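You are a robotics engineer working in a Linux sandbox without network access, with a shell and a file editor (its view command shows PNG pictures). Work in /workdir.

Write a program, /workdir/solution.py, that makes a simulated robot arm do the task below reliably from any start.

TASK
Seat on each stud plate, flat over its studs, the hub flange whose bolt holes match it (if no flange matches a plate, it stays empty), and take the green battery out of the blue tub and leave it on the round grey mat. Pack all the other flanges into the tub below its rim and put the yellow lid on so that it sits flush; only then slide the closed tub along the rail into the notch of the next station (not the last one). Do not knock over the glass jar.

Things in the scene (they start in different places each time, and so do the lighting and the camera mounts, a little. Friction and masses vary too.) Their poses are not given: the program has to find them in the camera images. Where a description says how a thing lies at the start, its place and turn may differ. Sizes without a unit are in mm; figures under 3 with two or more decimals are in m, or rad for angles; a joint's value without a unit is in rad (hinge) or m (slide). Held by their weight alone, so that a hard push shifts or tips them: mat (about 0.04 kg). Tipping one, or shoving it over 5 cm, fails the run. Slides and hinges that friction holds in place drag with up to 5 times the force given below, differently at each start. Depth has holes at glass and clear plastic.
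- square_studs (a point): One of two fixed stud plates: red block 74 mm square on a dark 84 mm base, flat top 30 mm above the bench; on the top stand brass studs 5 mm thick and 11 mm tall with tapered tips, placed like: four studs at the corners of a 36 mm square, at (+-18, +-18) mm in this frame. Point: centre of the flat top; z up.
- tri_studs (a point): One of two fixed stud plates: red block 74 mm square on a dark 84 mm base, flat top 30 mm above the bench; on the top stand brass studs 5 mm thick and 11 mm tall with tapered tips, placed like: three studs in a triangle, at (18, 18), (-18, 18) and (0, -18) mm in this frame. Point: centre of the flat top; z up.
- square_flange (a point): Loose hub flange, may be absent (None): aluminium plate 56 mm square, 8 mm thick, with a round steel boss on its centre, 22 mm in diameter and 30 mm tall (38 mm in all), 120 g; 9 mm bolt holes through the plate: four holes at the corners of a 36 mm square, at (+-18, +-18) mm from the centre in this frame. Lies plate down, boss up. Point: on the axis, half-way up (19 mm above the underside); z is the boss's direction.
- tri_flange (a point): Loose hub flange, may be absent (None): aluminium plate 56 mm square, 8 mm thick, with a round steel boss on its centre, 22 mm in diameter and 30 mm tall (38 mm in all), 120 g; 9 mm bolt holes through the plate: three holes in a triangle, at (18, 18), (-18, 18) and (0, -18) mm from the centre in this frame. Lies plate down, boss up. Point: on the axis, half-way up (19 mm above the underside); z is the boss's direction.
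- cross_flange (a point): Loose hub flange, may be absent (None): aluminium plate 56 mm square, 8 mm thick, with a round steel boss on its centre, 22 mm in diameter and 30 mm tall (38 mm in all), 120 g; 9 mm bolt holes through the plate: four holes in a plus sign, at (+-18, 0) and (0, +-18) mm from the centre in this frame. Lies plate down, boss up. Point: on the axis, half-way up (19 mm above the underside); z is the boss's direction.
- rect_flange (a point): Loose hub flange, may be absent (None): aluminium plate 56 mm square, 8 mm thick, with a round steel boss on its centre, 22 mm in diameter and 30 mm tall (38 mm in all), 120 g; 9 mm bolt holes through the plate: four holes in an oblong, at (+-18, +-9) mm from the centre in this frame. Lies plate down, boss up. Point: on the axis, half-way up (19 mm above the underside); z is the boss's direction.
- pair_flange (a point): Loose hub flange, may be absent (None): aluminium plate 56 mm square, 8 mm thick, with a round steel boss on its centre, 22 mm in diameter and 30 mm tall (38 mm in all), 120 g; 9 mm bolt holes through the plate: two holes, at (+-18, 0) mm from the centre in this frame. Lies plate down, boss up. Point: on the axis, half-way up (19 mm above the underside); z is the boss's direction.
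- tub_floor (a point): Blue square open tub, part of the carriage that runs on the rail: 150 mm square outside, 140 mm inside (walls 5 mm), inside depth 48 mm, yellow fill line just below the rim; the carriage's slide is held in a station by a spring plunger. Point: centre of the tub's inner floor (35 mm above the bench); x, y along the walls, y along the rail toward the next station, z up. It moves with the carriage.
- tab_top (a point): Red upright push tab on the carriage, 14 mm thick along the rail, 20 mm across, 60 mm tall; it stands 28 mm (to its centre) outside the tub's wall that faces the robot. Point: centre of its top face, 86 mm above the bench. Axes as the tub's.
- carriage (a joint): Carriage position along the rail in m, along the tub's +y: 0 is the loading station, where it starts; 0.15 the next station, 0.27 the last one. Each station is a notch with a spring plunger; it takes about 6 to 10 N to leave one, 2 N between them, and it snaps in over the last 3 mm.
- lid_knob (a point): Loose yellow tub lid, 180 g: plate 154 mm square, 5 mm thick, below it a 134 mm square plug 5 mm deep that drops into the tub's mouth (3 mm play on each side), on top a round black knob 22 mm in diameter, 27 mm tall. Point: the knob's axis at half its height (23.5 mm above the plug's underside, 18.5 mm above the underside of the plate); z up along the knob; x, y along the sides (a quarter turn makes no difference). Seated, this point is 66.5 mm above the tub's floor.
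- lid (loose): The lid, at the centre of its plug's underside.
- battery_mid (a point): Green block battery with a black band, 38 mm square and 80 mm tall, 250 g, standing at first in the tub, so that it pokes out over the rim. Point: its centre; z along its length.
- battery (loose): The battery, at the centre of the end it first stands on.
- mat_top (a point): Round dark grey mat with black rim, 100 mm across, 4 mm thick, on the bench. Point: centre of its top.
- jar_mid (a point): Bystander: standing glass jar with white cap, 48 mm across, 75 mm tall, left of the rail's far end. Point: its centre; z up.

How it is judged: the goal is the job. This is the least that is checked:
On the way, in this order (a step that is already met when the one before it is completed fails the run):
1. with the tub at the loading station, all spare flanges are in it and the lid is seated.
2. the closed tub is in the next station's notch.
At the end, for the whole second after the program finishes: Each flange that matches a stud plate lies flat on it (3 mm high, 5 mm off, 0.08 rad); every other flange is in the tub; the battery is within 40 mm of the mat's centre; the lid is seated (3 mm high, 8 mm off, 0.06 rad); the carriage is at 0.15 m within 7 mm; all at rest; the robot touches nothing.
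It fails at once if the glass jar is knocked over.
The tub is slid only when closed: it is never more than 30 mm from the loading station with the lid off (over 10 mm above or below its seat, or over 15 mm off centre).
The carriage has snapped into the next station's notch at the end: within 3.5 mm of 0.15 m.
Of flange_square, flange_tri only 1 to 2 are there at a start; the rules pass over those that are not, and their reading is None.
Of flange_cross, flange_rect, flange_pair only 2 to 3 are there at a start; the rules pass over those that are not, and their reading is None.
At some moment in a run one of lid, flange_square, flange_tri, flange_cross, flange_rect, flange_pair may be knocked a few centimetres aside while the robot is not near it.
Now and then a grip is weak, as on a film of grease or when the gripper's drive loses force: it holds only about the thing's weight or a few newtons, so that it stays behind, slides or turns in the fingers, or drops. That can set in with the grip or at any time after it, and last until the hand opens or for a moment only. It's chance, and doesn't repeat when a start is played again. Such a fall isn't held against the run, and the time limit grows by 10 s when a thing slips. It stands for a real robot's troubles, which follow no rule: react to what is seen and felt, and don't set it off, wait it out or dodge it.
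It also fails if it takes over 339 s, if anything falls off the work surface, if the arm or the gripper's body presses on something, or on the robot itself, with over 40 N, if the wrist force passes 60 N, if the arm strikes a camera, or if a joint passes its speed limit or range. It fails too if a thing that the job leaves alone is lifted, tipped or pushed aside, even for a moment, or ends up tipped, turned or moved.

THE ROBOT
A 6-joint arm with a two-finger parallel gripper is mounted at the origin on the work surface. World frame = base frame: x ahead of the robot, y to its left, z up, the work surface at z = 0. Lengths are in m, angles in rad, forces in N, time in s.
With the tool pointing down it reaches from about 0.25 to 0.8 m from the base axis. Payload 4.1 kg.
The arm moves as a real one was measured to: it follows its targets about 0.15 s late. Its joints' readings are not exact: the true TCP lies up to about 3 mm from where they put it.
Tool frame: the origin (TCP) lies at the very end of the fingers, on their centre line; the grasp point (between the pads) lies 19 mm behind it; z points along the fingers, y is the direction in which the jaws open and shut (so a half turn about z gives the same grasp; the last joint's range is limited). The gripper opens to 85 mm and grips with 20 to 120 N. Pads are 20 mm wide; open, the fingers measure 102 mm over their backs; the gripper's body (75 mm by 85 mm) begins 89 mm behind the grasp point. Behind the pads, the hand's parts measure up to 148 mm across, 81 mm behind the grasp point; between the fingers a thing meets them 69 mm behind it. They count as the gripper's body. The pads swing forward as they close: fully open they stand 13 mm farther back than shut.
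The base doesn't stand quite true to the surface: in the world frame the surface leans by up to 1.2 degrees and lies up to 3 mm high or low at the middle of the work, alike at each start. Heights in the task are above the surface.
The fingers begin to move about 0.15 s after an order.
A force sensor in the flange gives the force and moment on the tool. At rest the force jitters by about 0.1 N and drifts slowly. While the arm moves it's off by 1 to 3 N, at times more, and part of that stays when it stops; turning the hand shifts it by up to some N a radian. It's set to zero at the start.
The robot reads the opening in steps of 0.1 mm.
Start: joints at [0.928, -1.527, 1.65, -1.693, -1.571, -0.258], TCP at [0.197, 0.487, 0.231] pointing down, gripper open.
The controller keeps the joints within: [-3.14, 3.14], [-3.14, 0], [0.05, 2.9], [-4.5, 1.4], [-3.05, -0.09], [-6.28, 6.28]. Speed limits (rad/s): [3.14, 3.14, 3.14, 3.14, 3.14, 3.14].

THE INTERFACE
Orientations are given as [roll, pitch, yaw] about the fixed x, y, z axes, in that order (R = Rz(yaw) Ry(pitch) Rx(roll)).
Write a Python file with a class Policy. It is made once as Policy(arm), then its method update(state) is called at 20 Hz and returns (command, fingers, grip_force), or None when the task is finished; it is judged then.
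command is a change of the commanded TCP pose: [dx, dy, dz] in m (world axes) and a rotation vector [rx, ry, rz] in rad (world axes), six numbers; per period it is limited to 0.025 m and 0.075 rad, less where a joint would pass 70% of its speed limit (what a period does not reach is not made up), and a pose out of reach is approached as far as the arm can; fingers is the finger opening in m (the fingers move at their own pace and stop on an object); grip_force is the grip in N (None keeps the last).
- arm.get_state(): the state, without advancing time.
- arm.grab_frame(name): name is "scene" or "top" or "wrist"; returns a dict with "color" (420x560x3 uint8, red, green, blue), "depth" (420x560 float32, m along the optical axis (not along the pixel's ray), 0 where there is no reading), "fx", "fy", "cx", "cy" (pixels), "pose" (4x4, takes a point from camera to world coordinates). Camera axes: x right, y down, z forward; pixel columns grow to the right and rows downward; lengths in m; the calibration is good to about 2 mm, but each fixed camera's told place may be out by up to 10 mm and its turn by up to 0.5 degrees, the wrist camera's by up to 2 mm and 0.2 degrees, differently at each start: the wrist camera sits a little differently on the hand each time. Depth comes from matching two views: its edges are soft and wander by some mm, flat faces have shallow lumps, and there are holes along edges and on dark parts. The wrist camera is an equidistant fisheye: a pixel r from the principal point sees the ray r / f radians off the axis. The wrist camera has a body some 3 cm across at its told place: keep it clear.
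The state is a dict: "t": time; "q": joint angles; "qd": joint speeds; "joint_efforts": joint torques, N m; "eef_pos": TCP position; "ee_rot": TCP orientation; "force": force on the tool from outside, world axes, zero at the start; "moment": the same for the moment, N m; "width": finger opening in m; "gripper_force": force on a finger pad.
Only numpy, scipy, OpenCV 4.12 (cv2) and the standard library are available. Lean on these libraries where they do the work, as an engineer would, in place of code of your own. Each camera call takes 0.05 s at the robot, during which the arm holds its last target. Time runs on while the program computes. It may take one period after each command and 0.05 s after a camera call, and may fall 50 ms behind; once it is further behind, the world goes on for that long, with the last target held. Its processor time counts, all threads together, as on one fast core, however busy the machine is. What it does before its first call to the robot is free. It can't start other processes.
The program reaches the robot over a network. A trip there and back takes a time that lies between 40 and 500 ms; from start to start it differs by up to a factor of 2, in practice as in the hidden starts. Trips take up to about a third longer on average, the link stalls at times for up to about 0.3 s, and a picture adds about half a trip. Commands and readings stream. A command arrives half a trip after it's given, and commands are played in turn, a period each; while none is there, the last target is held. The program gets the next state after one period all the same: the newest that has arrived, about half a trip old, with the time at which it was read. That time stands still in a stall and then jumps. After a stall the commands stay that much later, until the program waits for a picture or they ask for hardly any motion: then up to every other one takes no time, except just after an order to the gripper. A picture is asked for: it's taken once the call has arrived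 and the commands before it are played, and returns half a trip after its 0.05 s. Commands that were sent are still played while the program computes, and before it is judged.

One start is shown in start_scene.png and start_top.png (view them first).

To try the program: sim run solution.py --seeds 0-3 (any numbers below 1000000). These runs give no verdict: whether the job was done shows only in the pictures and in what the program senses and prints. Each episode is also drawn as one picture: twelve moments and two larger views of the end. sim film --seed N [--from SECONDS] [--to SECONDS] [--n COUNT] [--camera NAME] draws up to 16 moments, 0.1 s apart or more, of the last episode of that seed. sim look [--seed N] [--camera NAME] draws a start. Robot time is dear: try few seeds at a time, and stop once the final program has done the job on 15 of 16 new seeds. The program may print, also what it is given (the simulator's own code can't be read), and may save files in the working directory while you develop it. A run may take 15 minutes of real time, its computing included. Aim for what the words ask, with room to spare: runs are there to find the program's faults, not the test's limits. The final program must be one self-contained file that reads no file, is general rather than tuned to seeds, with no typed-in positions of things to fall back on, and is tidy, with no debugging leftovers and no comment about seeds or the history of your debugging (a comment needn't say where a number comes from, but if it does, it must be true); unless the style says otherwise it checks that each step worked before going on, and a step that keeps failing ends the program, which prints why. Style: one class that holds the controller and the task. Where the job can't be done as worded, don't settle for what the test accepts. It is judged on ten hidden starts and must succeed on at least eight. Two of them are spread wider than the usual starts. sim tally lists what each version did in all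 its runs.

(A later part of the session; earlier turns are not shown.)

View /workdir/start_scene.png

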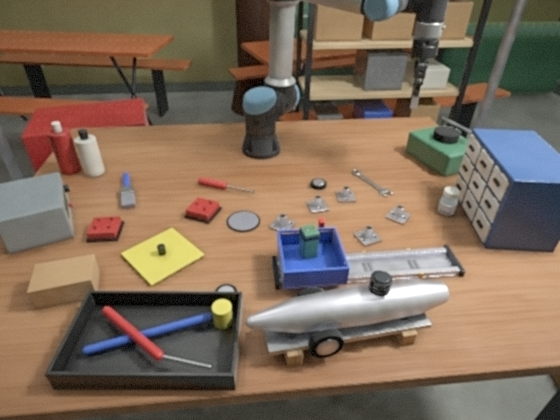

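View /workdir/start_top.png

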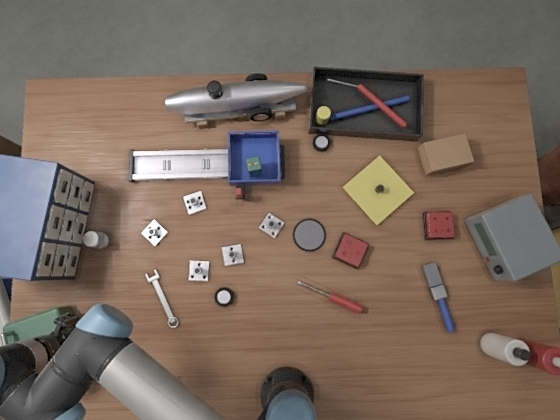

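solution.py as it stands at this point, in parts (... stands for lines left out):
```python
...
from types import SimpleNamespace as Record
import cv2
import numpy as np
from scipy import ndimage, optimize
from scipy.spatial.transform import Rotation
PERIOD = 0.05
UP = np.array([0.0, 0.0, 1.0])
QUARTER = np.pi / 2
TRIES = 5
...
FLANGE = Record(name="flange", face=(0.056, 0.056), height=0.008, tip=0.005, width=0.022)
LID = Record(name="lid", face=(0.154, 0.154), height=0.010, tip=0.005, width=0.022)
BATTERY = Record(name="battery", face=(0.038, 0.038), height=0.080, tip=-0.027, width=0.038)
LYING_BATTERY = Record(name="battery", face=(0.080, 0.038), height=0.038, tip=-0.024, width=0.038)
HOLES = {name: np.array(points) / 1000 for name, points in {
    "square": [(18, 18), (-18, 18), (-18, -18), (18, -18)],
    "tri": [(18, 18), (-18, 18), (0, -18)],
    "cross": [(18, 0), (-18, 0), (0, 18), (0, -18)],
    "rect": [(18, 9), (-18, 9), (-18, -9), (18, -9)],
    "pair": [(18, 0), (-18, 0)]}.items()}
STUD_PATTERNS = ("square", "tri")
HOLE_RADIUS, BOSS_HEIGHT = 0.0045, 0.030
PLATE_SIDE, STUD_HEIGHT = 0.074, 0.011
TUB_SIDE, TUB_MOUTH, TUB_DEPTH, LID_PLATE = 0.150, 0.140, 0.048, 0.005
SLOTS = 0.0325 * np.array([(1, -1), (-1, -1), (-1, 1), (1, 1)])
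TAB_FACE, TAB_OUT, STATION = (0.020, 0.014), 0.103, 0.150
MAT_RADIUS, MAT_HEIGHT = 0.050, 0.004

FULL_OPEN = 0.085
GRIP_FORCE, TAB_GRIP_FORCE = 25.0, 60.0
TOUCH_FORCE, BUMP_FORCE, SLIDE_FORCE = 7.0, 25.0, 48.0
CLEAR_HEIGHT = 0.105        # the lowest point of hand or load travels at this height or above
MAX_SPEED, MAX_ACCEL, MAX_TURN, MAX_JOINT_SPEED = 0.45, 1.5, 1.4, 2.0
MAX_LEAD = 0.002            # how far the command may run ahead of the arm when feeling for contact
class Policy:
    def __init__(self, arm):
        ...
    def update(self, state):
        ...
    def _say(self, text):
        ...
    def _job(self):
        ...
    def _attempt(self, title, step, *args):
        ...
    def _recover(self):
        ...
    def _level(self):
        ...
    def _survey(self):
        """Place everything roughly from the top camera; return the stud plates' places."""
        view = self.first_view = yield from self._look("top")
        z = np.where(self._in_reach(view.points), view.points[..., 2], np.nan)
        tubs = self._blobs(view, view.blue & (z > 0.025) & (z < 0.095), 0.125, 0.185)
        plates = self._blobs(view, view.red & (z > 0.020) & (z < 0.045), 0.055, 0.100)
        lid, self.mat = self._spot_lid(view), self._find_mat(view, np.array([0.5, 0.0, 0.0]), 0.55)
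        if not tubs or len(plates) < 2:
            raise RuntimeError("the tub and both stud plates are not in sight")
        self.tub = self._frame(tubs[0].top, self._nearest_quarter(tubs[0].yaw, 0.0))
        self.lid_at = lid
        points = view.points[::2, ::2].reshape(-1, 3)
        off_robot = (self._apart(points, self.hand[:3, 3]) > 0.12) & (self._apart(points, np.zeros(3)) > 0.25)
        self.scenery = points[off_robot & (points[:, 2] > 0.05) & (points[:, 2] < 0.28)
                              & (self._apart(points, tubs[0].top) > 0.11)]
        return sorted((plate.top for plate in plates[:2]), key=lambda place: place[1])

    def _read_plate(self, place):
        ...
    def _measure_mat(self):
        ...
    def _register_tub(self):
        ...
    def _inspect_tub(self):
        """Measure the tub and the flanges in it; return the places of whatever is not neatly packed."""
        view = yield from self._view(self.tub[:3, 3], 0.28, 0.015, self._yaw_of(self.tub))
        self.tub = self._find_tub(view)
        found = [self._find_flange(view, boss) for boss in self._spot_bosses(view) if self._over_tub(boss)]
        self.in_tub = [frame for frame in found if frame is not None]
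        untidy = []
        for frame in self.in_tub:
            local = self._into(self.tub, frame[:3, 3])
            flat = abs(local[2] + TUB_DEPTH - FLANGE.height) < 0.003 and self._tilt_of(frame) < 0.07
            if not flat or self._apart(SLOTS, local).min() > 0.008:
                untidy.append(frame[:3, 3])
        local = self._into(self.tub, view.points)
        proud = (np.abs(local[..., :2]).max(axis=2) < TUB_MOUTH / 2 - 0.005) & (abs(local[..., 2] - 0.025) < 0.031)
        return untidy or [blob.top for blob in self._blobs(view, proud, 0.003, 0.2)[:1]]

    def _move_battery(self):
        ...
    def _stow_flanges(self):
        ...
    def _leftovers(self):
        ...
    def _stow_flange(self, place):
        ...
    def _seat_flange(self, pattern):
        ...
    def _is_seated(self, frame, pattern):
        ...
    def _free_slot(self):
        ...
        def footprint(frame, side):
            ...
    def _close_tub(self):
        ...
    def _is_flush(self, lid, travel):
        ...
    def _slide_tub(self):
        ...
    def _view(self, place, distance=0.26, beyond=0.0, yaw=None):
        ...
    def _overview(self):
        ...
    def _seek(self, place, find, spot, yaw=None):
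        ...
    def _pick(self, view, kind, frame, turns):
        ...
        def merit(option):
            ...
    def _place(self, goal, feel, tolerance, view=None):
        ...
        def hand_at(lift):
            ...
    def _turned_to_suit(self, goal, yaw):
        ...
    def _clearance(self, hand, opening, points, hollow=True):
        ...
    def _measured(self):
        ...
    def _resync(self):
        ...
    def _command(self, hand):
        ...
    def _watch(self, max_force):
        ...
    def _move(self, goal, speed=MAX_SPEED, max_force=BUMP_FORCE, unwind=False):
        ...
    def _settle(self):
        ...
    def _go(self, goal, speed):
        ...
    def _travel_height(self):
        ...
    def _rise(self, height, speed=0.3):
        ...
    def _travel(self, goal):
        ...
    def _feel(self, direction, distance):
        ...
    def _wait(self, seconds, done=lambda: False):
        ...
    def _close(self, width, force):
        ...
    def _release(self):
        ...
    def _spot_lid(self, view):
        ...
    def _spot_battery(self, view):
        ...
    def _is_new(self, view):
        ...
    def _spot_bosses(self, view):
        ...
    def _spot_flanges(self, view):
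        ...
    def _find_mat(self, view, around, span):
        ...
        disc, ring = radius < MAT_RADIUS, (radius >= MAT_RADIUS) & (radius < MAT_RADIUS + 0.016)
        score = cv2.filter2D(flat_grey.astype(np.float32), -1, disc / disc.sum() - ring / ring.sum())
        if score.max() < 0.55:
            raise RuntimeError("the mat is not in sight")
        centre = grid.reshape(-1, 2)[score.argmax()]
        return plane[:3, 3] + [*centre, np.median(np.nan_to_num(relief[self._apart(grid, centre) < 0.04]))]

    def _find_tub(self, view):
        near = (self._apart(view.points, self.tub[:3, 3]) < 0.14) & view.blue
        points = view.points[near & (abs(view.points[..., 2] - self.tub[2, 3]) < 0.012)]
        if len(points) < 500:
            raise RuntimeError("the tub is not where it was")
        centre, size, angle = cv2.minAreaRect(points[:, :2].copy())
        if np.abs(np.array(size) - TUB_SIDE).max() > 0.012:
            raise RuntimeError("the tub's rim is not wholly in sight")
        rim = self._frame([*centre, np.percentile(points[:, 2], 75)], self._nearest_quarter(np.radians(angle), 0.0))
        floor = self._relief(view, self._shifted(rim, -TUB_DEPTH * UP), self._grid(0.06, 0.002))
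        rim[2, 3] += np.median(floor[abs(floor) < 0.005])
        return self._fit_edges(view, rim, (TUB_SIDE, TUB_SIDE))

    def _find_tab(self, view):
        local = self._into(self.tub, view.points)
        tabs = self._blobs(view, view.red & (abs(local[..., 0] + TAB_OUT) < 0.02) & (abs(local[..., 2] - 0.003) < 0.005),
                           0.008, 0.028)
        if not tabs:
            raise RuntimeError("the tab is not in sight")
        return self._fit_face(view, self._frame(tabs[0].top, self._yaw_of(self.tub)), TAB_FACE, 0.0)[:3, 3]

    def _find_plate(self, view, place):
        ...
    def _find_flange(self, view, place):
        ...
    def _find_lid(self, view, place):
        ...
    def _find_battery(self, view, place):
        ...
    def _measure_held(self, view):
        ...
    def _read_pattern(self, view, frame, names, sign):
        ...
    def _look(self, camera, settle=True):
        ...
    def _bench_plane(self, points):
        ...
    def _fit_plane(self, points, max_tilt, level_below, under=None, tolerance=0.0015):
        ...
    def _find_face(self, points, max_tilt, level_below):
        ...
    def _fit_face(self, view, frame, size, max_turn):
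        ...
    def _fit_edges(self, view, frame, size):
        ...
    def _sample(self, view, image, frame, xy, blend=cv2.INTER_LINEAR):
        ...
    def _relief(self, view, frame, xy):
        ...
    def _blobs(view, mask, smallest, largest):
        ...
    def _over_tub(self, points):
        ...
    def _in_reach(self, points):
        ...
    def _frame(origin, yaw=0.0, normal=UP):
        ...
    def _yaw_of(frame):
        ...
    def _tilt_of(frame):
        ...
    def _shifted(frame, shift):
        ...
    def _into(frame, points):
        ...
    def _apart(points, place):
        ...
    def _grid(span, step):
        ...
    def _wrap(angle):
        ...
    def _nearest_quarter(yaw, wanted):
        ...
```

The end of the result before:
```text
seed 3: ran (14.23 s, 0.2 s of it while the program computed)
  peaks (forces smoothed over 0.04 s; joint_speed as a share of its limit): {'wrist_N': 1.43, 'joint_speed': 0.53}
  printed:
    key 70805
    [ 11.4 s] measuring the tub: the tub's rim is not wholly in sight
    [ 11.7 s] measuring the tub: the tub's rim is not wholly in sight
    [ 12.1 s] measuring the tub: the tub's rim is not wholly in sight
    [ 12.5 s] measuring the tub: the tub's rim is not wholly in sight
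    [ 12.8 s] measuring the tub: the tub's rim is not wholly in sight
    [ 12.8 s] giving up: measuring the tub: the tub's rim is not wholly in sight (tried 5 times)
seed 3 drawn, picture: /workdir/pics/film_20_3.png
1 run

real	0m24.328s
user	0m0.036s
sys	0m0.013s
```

```bash
cd /workdir; cat > off.py <<'E'
import numpy as np,pickle,cv2,glob
from solution import *
np.set_printoptions(precision=4,suppress=True,linewidth=170)
def load(key,t):
    fs=sorted(glob.glob(f'd/r{key}_*.pkl')); fn=min(fs,key=lambda f:abs(float(f[-9:-4])-t)); return loadf(fn)
def loadf(fn):
    d=pickle.load(open(fn,'rb'))
    p=Policy(Record(grab_frame=lambda n:dict(d['f']),get_state=lambda:d['st'])); p.__dict__.update(d['attrs']); p.state=d['st']
    try: next(p._look(d['name'],False))
    except StopIteration as e: return p,e.value
def show(key,ts,cols=3):
    im=[]
    for t in ts:
        p,v=load(key,t); a=v.color.astype(np.uint8)[...,::-1].copy(); cv2.putText(a,'%.1f'%p.state['t'],(5,20),0,.7,(255,255,255),2); im.append(a)
    while len(im)%cols: im.append(im[0]*0)
    cv2.imwrite('m.png',np.vstack([np.hstack(im[i:i+cols]) for i in range(0,len(im),cols)]))
E
python3 -c "
from off import *
p,v=load('70805',11.4)
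m=(p._apart(v.points,p.tub[:3,3])<.14)&v.blue&(abs(v.points[...,2]-p.tub[2,3])<.012)
a=v.color.astype(np.uint8)[...,::-1].copy();b=a.copy();b[v.blue]=255,0,0;b[m]=0,255,0;b[v.red]=0,0,255;b[v.yellow]=0,255,255;b[v.green]=0,128,0
print(p.tub,cv2.minAreaRect(v.points[m][:,:2].copy()));cv2.imwrite('m.png',np.hstack([a,b]))"
```

View /workdir/m.png

```text
[[ 0.9999 -0.011   0.      0.6817]
 [ 0.011   0.9999  0.      0.0287]
 [ 0.      0.      1.      0.0537]
 [ 0.      0.      0.      1.    ]] ((0.678912878036499, 0.04177026450634003), (0.1738656759262085, 0.17105630040168762), 2.441895008087158)
```

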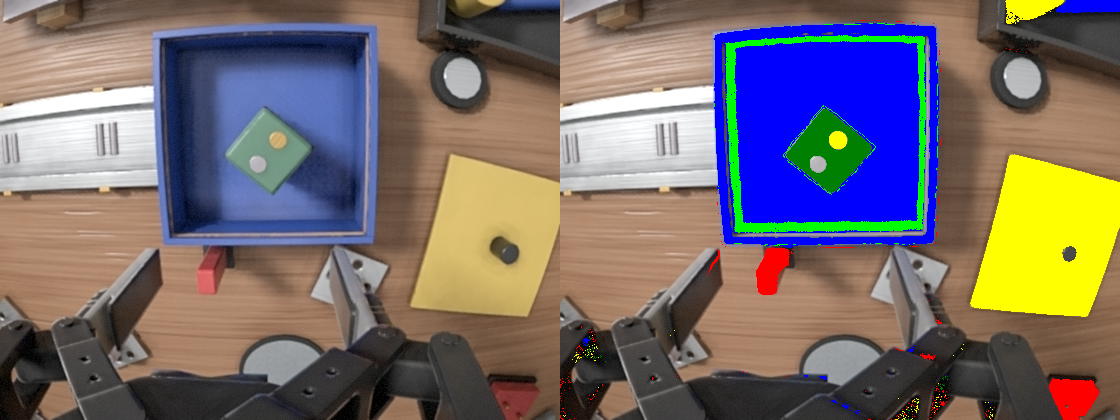

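```bash
cd /workdir; python3 - <<'E'
s=open('solution.py').read()
a=s.index("    def _find_tub(");b=s.index("    def _find_tab(")
s=s[:a]+'''    def _find_tub(self, view):
        """The frame of the rim, with y along the rail."""
        blue = view.points[(self._apart(view.points, self.tub[:3, 3]) < 0.135) & view.blue]
        floor = blue[abs(blue[:, 2] - TUB_FLOOR) < 0.01, 2]
        if len(floor) < 500:
            raise RuntimeError("the tub is not where it was")
        height = np.median(floor) + TUB_DEPTH
        centre, size, angle = cv2.minAreaRect(blue[abs(blue[:, 2] - height) < 0.003, :2].copy())
        if np.abs(np.array(size) - TUB_SIDE).max() > 0.01:
            raise RuntimeError("the tub's rim is not wholly in sight")
        rim = self._frame([*centre, height], self._nearest_quarter(np.radians(angle), 0.0))
        return self._fit_edges(view, rim, (TUB_SIDE, TUB_SIDE))

'''+s[b:]
s=s.replace("TUB_SIDE, TUB_MOUTH, TUB_DEPTH, LID_PLATE = 0.150, 0.140, 0.048, 0.005","TUB_SIDE, TUB_MOUTH, TUB_FLOOR, TUB_DEPTH, LID_PLATE = 0.150, 0.140, 0.035, 0.048, 0.005")
s=s.replace("self._frame(tubs[0].top, self._near","self._frame([*tubs[0].top[:2], TUB_FLOOR + TUB_DEPTH], self._near")
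s=s.replace("self._view(self.tub[:3, 3], 0.28, 0.015,","self._view(self.tub[:3, 3], 0.28, 0.008,")
open('solution.py','w').write(s)
E
cat solution.py devtail.py > dev.py; time sim run dev.py --seeds 3
```

```text
seed 3: ran (154.32 s, 2.05 s of it while the program computed)
  peaks (forces smoothed over 0.04 s; joint_speed as a share of its limit): {'wrist_N': 41.37, 'joint_speed': 0.53}
  printed:
    key 70805
    [ 13.0 s]   pick battery [675.5   37.91 113.59] yaw 0.896 tilt 0.000
    [ 18.3 s]   held battery [ 2.11 -1.39 26.97] yaw 0.005 tilt 0.001 w 36.7
    [ 20.6 s]   held battery [ 1.68 -0.6  26.93] yaw -0.051 tilt 0.001 w 36.7
    [ 22.8 s]   feel 6.3 of 12.0 F [-6.8   1.89 15.77]
    [ 23.1 s]   held battery [ 2.06 -1.19 26.85] yaw -0.019 tilt 0.001 w 36.7
    [ 25.8 s] the battery is on the mat
    [ 27.4 s]   pick flange [543.46 -33.69   6.39] yaw -0.384 tilt 0.000
    [ 33.4 s]   held flange [ 0.5  -0.01 -5.16] yaw -1.309 tilt 0.000 w 19.9
    [ 35.1 s]   held flange [ 0.57 -0.41 -5.13] yaw -1.299 tilt 0.001 w 19.9
    [ 37.2 s]   feel 6.3 of 10.0 F [-2.35 -0.9  11.74]
    [ 37.5 s]   held flange [ 0.13 -0.62 -5.16] yaw -1.300 tilt 0.002 w 19.9
    [ 38.6 s] put the cross flange in the tub
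    [ 42.5 s]   pick flange [461.15 212.19   7.  ] yaw 0.480 tilt 0.000
    [ 48.5 s]   held flange [-0.23 -0.41 -5.5 ] yaw -0.005 tilt 0.000 w 19.9
    [ 50.3 s]   held flange [-0.05 -0.51 -5.53] yaw -0.004 tilt 0.001 w 19.9
    [ 51.8 s]   feel 6.4 of 10.0 F [-2.04 -0.77  9.98]
    [ 52.1 s]   held flange [ 0.01 -0.53 -5.64] yaw -0.004 tilt 0.001 w 19.9
    [ 53.0 s] put the rect flange in the tub
    [ 57.2 s]   pick flange [353.6  268.33   6.92] yaw -0.058 tilt 0.000
    [ 65.0 s]   held flange [ 0.43 -0.08 -5.33] yaw -1.570 tilt 0.000 w 19.9
    [ 67.3 s]   held flange [ 0.46 -0.16 -5.26] yaw -1.571 tilt 0.001 w 19.9
    [ 70.5 s]   feel 15.2 of 19.0 F [-1.67  2.28 10.83]
    [ 70.8 s]   held flange [ 0.26 -0.14 -5.46] yaw -1.572 tilt 0.001 w 19.9
    [ 73.4 s]   seat [-1.29 -0.04  8.06] yaw 0.000 tilt 0.000
    [ 73.4 s] the square flange is seated
    [ 77.2 s]   no flange at [468.38 366.91  36.79]
    [ 78.6 s]   pick flange [535.95 422.42   7.29] yaw 1.189 tilt 0.000
    [ 86.1 s]   held flange [ 0.04 -0.23 -5.07] yaw -0.004 tilt 0.000 w 19.9
    [ 88.7 s]   held flange [ 0.05 -0.45 -5.09] yaw -0.005 tilt 0.001 w 19.9
    [ 91.7 s]   feel 14.8 of 19.0 F [-1.3   0.07 11.78]
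    [ 92.1 s]   held flange [ 0.23 -0.61 -5.18] yaw -0.004 tilt 0.001 w 19.9
    [ 94.7 s]   seat [0.36 0.09 8.27] yaw 0.001 tilt 0.000
    [ 94.7 s] the tri flange is seated
    [105.4 s]   pick flange [442.4  430.53   7.54] yaw 0.776 tilt 0.000
    [111.9 s]   held flange [-0.17 -0.3  -5.57] yaw -0.007 tilt 0.000 w 19.9
    [113.8 s]   held flange [-0.14 -0.43 -5.52] yaw -0.005 tilt 0.001 w 19.9
    [115.6 s]   feel 6.4 of 10.0 F [-2.19 -0.73 12.98]
    [115.9 s]   held flange [ 0.14 -0.46 -5.67] yaw -0.006 tilt 0.001 w 19.9
    [116.9 s] put the pair flange in the tub
    [122.9 s] seated: square, tri; flanges in the tub: 3
    [125.5 s]   lid [-110.41 -224.83  -73.36] yaw 2.958 tilt 0.000 travel 0.0
    [125.5 s]   pick lid [ 578.12 -186.92    8.47] yaw 2.986 tilt 0.000
    [131.2 s]   held lid [ 0.21 -0.39 -5.26] yaw 2.357 tilt 0.000 w 19.8
    [132.7 s]   held lid [ 0.19 -0.35 -5.26] yaw 2.356 tilt 0.001 w 19.8
    [134.9 s]   feel 10.3 of 13.0 F [-2.09  0.28  7.63]
    [135.2 s]   held lid [ 0.25 -0.4  -5.35] yaw 2.357 tilt 0.001 w 19.8
    [137.9 s]   lid [-0.38  0.07  4.7 ] yaw 0.001 tilt 0.000 travel 0.0
    [137.9 s] the lid is flush
    [139.8 s] the battery is on the mat
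    [141.9 s]   lid [ 0.04 -0.29  4.89] yaw 1.571 tilt 0.000 travel 0.0
    [145.4 s]   force peak 18
    [149.0 s]   force peak 21
    [150.6 s]   force peak 18
    [152.9 s]   lid [  1.54 148.45   5.14] yaw 1.572 tilt 0.000 travel 148.4
    [152.9 s] the closed tub is 148.4 mm along the rail
    [152.9 s] job done
seed 3 drawn, picture: /workdir/pics/film_21_3.png
1 run

real	4m11.443s
user	0m0.030s
sys	0m0.019s
```

View /workdir/pics/film_21_3.png

```bash
cd /workdir; python3 -c "
from off import *
show('70805',[18.3,23.1,37.5,67.3,77.2,115.9,119,132.7,152.9])"
```

View /workdir/m.png

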